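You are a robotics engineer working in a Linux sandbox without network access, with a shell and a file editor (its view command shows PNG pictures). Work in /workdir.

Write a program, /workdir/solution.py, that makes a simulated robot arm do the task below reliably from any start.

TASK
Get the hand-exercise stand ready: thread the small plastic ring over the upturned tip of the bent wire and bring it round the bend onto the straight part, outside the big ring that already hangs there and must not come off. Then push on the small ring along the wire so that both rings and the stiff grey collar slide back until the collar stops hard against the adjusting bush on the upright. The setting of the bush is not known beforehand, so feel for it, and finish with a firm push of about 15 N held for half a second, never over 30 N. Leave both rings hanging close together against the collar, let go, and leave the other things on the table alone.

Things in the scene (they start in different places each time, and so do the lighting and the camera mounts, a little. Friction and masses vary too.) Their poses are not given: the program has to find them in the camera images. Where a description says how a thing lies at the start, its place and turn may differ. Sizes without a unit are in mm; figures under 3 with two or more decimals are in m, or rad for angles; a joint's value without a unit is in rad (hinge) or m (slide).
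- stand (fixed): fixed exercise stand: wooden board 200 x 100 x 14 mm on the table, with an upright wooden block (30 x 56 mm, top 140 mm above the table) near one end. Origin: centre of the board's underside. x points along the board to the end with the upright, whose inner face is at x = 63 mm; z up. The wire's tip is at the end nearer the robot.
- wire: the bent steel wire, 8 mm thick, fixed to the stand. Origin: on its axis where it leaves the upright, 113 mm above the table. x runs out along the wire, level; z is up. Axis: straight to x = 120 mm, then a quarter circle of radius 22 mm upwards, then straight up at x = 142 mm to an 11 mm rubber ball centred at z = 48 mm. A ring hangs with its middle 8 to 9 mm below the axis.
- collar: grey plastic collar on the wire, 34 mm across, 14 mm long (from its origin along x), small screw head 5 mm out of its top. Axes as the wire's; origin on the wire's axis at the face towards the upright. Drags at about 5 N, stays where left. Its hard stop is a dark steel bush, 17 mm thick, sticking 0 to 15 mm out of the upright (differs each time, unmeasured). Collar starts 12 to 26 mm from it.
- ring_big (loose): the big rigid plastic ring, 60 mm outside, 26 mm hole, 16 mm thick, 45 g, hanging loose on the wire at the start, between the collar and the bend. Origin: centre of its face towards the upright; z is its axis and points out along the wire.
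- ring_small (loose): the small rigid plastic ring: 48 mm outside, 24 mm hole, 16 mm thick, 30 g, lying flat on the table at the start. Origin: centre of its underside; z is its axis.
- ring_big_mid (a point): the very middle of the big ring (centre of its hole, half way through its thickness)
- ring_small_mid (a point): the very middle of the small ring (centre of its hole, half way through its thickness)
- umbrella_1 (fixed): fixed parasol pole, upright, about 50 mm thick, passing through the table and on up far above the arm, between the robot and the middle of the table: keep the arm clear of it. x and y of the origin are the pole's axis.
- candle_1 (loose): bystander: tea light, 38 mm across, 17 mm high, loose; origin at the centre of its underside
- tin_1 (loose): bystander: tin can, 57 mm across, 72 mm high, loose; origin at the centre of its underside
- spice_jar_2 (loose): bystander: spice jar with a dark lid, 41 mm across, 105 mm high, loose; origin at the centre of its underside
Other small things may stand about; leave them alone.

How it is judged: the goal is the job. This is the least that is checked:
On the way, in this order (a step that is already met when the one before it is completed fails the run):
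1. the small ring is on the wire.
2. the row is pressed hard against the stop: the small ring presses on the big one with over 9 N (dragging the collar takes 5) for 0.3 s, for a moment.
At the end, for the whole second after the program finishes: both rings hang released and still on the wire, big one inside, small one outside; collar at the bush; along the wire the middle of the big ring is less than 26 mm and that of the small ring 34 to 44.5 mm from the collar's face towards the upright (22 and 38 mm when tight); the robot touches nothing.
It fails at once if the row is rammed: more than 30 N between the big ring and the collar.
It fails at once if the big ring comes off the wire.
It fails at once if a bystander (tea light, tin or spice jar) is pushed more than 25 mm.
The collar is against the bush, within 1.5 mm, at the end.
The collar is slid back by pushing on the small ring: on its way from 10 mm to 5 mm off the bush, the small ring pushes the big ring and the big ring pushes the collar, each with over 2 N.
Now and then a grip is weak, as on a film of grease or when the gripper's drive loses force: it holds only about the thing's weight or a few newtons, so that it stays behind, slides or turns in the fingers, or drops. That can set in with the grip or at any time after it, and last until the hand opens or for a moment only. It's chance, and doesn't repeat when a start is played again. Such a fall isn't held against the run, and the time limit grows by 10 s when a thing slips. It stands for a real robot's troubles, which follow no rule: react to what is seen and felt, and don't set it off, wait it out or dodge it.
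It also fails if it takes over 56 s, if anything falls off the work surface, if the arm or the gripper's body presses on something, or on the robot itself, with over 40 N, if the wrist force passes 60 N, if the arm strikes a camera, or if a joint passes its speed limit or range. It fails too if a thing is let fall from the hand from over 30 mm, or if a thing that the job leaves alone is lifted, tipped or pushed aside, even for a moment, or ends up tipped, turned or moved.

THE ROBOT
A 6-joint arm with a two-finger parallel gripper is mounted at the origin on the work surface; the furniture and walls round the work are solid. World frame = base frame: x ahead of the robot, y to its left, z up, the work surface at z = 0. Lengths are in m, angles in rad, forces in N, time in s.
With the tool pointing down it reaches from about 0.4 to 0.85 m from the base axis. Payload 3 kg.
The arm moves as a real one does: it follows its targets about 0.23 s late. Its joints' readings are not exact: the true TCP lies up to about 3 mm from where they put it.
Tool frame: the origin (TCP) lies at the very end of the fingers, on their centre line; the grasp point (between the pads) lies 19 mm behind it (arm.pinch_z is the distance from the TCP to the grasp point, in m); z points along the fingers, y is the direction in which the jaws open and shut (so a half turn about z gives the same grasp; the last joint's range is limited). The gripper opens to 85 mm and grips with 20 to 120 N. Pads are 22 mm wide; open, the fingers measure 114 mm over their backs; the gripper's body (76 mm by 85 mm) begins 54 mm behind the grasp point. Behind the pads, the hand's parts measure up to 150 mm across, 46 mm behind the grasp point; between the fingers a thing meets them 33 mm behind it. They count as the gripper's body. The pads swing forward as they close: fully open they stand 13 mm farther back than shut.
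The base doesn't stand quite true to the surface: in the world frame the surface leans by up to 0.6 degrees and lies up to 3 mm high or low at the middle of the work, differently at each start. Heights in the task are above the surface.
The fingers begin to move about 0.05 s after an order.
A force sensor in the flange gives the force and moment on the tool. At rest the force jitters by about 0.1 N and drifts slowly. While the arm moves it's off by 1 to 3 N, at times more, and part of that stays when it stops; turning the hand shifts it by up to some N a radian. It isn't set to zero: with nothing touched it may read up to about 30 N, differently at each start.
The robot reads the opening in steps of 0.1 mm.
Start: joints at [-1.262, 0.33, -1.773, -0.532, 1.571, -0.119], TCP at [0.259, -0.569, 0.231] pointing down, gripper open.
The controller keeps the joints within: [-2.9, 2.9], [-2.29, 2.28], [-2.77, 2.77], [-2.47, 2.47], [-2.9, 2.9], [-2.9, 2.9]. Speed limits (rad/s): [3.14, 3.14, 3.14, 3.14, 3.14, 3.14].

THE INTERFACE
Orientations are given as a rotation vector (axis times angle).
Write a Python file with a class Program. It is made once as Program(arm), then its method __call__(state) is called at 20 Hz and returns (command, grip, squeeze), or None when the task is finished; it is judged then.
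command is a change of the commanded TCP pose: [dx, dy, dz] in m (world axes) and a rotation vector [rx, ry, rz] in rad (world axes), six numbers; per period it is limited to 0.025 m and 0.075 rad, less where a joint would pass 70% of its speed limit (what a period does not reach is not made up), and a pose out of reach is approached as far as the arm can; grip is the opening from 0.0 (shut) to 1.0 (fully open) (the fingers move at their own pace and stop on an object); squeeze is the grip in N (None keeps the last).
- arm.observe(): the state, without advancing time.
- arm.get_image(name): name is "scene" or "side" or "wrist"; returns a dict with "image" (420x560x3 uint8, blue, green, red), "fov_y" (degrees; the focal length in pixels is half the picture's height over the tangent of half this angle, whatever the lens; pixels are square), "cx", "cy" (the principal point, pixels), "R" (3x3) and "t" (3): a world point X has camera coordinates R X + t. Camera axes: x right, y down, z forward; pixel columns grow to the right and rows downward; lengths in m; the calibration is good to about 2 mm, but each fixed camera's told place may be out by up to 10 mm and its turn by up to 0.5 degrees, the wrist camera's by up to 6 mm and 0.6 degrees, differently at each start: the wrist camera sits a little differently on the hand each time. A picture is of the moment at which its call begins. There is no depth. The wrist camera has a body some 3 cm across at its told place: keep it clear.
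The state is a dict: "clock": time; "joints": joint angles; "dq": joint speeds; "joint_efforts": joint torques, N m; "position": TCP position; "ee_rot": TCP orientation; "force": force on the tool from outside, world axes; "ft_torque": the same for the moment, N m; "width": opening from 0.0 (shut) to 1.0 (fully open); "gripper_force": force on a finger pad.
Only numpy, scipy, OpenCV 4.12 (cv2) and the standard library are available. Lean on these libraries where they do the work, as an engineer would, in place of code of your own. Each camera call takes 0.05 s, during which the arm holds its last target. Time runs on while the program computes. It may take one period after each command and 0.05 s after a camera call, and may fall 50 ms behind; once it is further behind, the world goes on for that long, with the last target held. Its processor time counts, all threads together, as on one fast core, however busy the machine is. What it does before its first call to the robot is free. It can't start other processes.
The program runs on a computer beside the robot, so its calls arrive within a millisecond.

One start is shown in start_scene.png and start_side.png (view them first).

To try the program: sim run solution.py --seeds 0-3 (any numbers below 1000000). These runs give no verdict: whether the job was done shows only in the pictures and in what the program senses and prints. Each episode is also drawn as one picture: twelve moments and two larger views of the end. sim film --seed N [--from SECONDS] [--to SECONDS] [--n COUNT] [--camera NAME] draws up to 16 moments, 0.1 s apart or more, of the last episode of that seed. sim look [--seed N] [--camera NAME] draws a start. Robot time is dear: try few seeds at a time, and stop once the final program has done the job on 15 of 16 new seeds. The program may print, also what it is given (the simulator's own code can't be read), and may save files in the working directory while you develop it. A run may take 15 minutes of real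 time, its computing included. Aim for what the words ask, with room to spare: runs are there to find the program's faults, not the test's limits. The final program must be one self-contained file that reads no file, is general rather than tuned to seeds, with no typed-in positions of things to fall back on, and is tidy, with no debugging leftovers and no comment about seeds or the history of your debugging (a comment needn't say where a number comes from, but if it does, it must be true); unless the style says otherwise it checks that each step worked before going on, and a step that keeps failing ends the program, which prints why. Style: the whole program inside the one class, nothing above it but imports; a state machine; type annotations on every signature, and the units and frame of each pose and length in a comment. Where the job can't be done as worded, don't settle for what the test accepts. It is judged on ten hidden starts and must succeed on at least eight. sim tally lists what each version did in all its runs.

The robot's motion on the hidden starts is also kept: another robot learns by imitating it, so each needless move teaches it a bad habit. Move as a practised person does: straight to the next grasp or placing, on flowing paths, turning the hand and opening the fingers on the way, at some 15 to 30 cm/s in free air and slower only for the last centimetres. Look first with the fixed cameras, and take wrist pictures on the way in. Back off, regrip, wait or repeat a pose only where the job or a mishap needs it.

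View /workdir/start_scene.png

View /workdir/start_side.png

```bash
cd /workdir; ls -la; sim --help; sim run --help; sim look --help; sim film --help; nproc; python3 -c "import sys,scipy,numpy;print(sys.version,scipy.__version__,numpy.__version__)"
```

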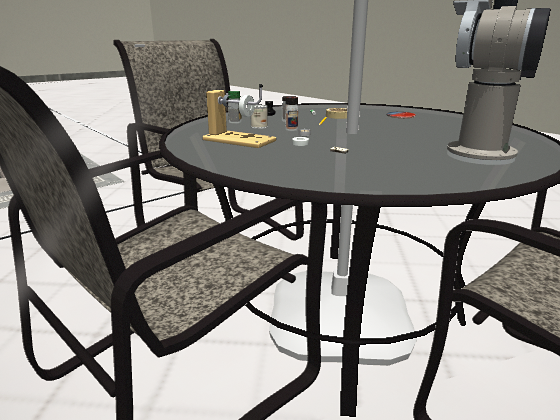

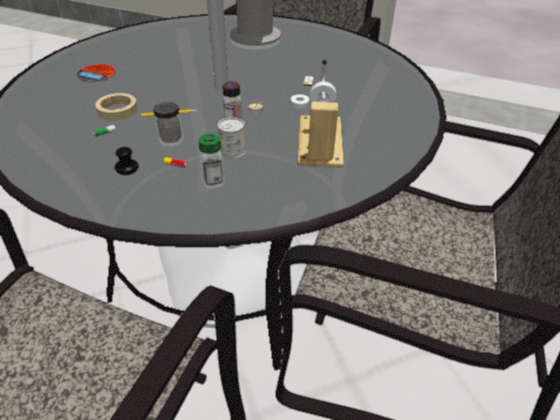

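```text
total 760
drwxr-xr-x  3 agent agent   4096 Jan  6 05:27 .
drwxr-xr-x 23 root  root    4096 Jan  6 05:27 ..
drwxr-xr-x  2 agent agent   4096 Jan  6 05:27 pics
-rw-r--r--  1 agent agent 363797 Jan  1  1970 start_scene.png
-rw-r--r--  1 agent agent 401062 Jan  1  1970 start_side.png
usage: sim [-h] {run,look,film,tally} ...

positional arguments:
  {run,look,film,tally}

options:
  -h, --help            show this help message and exit
usage: sim run [-h] [--seeds SEEDS] [--film] program

positional arguments:
  program

options:
  -h, --help     show this help message and exit
  --seeds SEEDS
  --film
usage: sim look [-h] [--seed SEED] [--camera CAMERA]

options:
  -h, --help       show this help message and exit
  --seed SEED
  --camera CAMERA
usage: sim film [-h] [--seed SEED] [--from START] [--to STOP] [--n N]
                [--camera CAMERA]

options:
  -h, --help       show this help message and exit
  --seed SEED
  --from START
  --to STOP
  --n N
  --camera CAMERA
4
3.13.15 (main, Aug  5 2026, 12:25:43) [GCC 15.3.0] 1.16.1 2.3.5
```

```bash
cd /workdir; for s in 0 1 2 3; do sim look --seed $s; done; sim look --seed 0 --camera wrist; ls -la pics; sim tally
```

```text
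picture: /workdir/pics/look_1.png
picture: /workdir/pics/look_2.png
picture: /workdir/pics/look_3.png
picture: /workdir/pics/look_4.png
picture: /workdir/pics/look_5.png
total 1808
drwxr-xr-x 2 agent agent   4096 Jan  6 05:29 .
drwxr-xr-x 3 agent agent   4096 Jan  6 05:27 ..
-rw-r--r-- 1 agent agent 346776 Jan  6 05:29 look_1.png
-rw-r--r-- 1 agent agent 363791 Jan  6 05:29 look_2.png
-rw-r--r-- 1 agent agent 368742 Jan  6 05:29 look_3.png
-rw-r--r-- 1 agent agent 366820 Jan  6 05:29 look_4.png
-rw-r--r-- 1 agent agent 385144 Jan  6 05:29 look_5.png
no runs yet
```

```bash
cd /workdir; mkdir -p dev data; cat > dev/dump.py <<'E'
import numpy as np, cv2, pickle, os, time
class Program:
    def __init__(self, arm):
        self.arm=arm
    def __call__(self, s):
        d={n:self.arm.get_image(n) for n in ("scene","side","wrist")}
        d['state']=s
        k=len([f for f in os.listdir('/workdir/data') if f.startswith('s_')])
        pickle.dump(d,open('/workdir/data/s_%d_%d.pkl'%(k,time.time_ns()%100000),'wb'))
        np.set_printoptions(precision=4,suppress=True)
        print(k,self.arm.pinch_z,[a for a in dir(self.arm) if a[0]!='_'])
        print(s)
        for n in ("scene","side","wrist"):
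            c=d[n]; R=np.array(c['R']);print(n,c['fov_y'],c['cx'],c['cy'],-R.T@c['t'],R[2],R[0],list(c.keys()))
        return None
E
sim run dev/dump.py --seeds 0-3; ls data
```

View /workdir/pics/look_5.png

```text
seed 0: ran (1.45 s)
  peaks (forces smoothed over 0.04 s; joint_speed as a share of its limit): {'wrist_N': 0.02, 'joint_speed': 0.0}
  printed:
    0 0.0187 ['PlanningError', 'get_image', 'observe', 'pinch_z']
    {'clock': 0.0, 'joints': array([-1.262 ,  0.3304, -1.7733, -0.5317,  1.5708, -0.119 ]), 'dq': array([ 0.0013, -0.0007, -0.0029, -0.0012, -0.0023, -0.0001]), 'joint_efforts': array([ -0.0889, -49.1429,  23.0354,  -5.659 ,  -0.0008,   0.0053]), 'position': array([ 0.2592, -0.5684,  0.2307]), 'ee_rot': array([-2.6418,  1.6988,  0.0014]), 'force': array([  4.3104,   7.6537, -12.7796]), 'ft_torque': array([ 0.2434, -0.0246,  0.0688]), 'gripper_force': 0.0, 'width': 0.9998126463700234}
    scene 53.39506390223365 275.58404611380826 212.53820282569498 [-0.4953  1.0897  0.292 ] [ 0.6982 -0.5872 -0.4094] [-0.6537 -0.7562 -0.0302] ['image', 'fov_y', 'cx', 'cy', 'R', 't']
    side 48.48970152969795 278.45963044887276 203.42330073149284 [1.3898 0.7063 0.5915] [-0.6941 -0.3174 -0.6462] [-0.4143  0.9101 -0.002 ] ['image', 'fov_y', 'cx', 'cy', 'R', 't']
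    wrist 55.047603971863076 278.9482866041017 222.22498475640015 [ 0.2844 -0.6279  0.3719] [-0.1077  0.2361 -0.9657] [-0.9105 -0.4136  0.0005] ['image', 'fov_y', 'cx', 'cy', 'R', 't']
seed 1: ran (1.45 s)
  peaks (forces smoothed over 0.04 s; joint_speed as a share of its limit): {'wrist_N': 0.02, 'joint_speed': 0.0}
  printed:
    3 0.0187 ['PlanningError', 'get_image', 'observe', 'pinch_z']
    {'clock': 0.0, 'joints': array([-1.2622,  0.3304, -1.7733, -0.5317,  1.5708, -0.119 ]), 'dq': array([-0.0007,  0.0005, -0.0022,  0.0003,  0.003 ,  0.0023]), 'joint_efforts': array([  0.3083, -49.2642,  23.004 ,  -5.6537,   0.023 ,   0.0123]), 'position': array([ 0.2591, -0.5685,  0.2307]), 'ee_rot': array([-2.6416,  1.6991,  0.0014]), 'force': array([ 0.9654, -7.7463, -3.3075]), 'ft_torque': array([0.029 , 0.0119, 0.0033]), 'gripper_force': 0.0, 'width': 0.9998126463700234}
    scene 53.39506390223365 275.58404611380826 212.53820282569498 [-0.4751  1.111   0.291 ] [ 0.7104 -0.5721 -0.41  ] [-0.6276 -0.7786 -0.0011] ['image', 'fov_y', 'cx', 'cy', 'R', 't']
    side 48.48970152969795 278.45963044887276 203.42330073149284 [1.4125 0.7145 0.6024] [-0.6916 -0.3197 -0.6477] [-0.4158  0.9094 -0.0049] ['image', 'fov_y', 'cx', 'cy', 'R', 't']
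    wrist 55.047603971863076 278.9482866041017 222.22498475640015 [ 0.2843 -0.628   0.3719] [-0.1077  0.2361 -0.9657] [-0.9105 -0.4134  0.0005] ['image', 'fov_y', 'cx', 'cy', 'R', 't']
seed 2: ran (1.45 s)
  peaks (forces smoothed over 0.04 s; joint_speed as a share of its limit): {'wrist_N': 0.03, 'joint_speed': 0.0}
  printed:
    1 0.0187 ['PlanningError', 'get_image', 'observe', 'pinch_z']
    {'clock': 0.0, 'joints': array([-1.2619,  0.3304, -1.7733, -0.5317,  1.5708, -0.119 ]), 'dq': array([-0.0007, -0.0012,  0.0021,  0.0009,  0.0013, -0.0019]), 'joint_efforts': array([ -0.1774, -49.1476,  28.1251,  -5.6582,  -0.0018,  -0.0096]), 'position': array([ 0.2593, -0.5684,  0.2307]), 'ee_rot': array([-2.6418,  1.6987,  0.0015]), 'force': array([ -0.3279,  -2.582 , -11.0869]), 'ft_torque': array([ 0.0752, -0.1617,  0.0374]), 'gripper_force': 0.0, 'width': 0.9998126463700234}
    scene 53.39506390223365 275.58404611380826 212.53820282569498 [-0.5018  1.0922  0.2925] [ 0.7063 -0.5754 -0.4125] [-0.6341 -0.7732 -0.0073] ['image', 'fov_y', 'cx', 'cy', 'R', 't']
    side 48.48970152969795 278.45963044887276 203.42330073149284 [1.4126 0.7073 0.6101] [-0.6871 -0.2965 -0.6633] [-0.3907  0.9205 -0.0067] ['image', 'fov_y', 'cx', 'cy', 'R', 't']
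    wrist 55.047603971863076 278.9482866041017 222.22498475640015 [ 0.2845 -0.6279  0.3719] [-0.1077  0.2361 -0.9657] [-0.9104 -0.4136  0.0005] ['image', 'fov_y', 'cx', 'cy', 'R', 't']
seed 3: ran (1.45 s)
  peaks (forces smoothed over 0.04 s; joint_speed as a share of its limit): {'wrist_N': 0.02, 'joint_speed': 0.0}
  printed:
    2 0.0187 ['PlanningError', 'get_image', 'observe', 'pinch_z']
    {'clock': 0.0, 'joints': array([-1.2618,  0.3304, -1.7733, -0.5317,  1.5708, -0.119 ]), 'dq': array([-0.0014,  0.0013,  0.0006,  0.0019, -0.0005, -0.0015]), 'joint_efforts': array([ -0.3833, -49.3761,  22.9672,  -5.6372,  -0.002 ,  -0.0019]), 'position': array([ 0.2593, -0.5684,  0.2307]), 'ee_rot': array([-2.6419,  1.6986,  0.0014]), 'force': array([3.7494, 0.2897, 0.9455]), 'ft_torque': array([-0.0148, -0.0479,  0.0391]), 'gripper_force': 0.0, 'width': 0.9998126463700234}
    scene 53.39506390223365 275.58404611380826 212.53820282569498 [-0.4933  1.1059  0.2841] [ 0.7169 -0.575  -0.3943] [-0.6208 -0.7838  0.0142] ['image', 'fov_y', 'cx', 'cy', 'R', 't']
    side 48.48970152969795 278.45963044887276 203.42330073149284 [1.3832 0.7091 0.6114] [-0.6742 -0.2996 -0.6751] [-0.4152  0.9096  0.0109] ['image', 'fov_y', 'cx', 'cy', 'R', 't']
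    wrist 55.047603971863076 278.9482866041017 222.22498475640015 [ 0.2845 -0.6279  0.3719] [-0.1078  0.2361 -0.9657] [-0.9104 -0.4137  0.0005] ['image', 'fov_y', 'cx', 'cy', 'R', 't']
4 run
s_0_3631.pkl
s_1_60373.pkl
s_2_15802.pkl
s_3_39069.pkl
```

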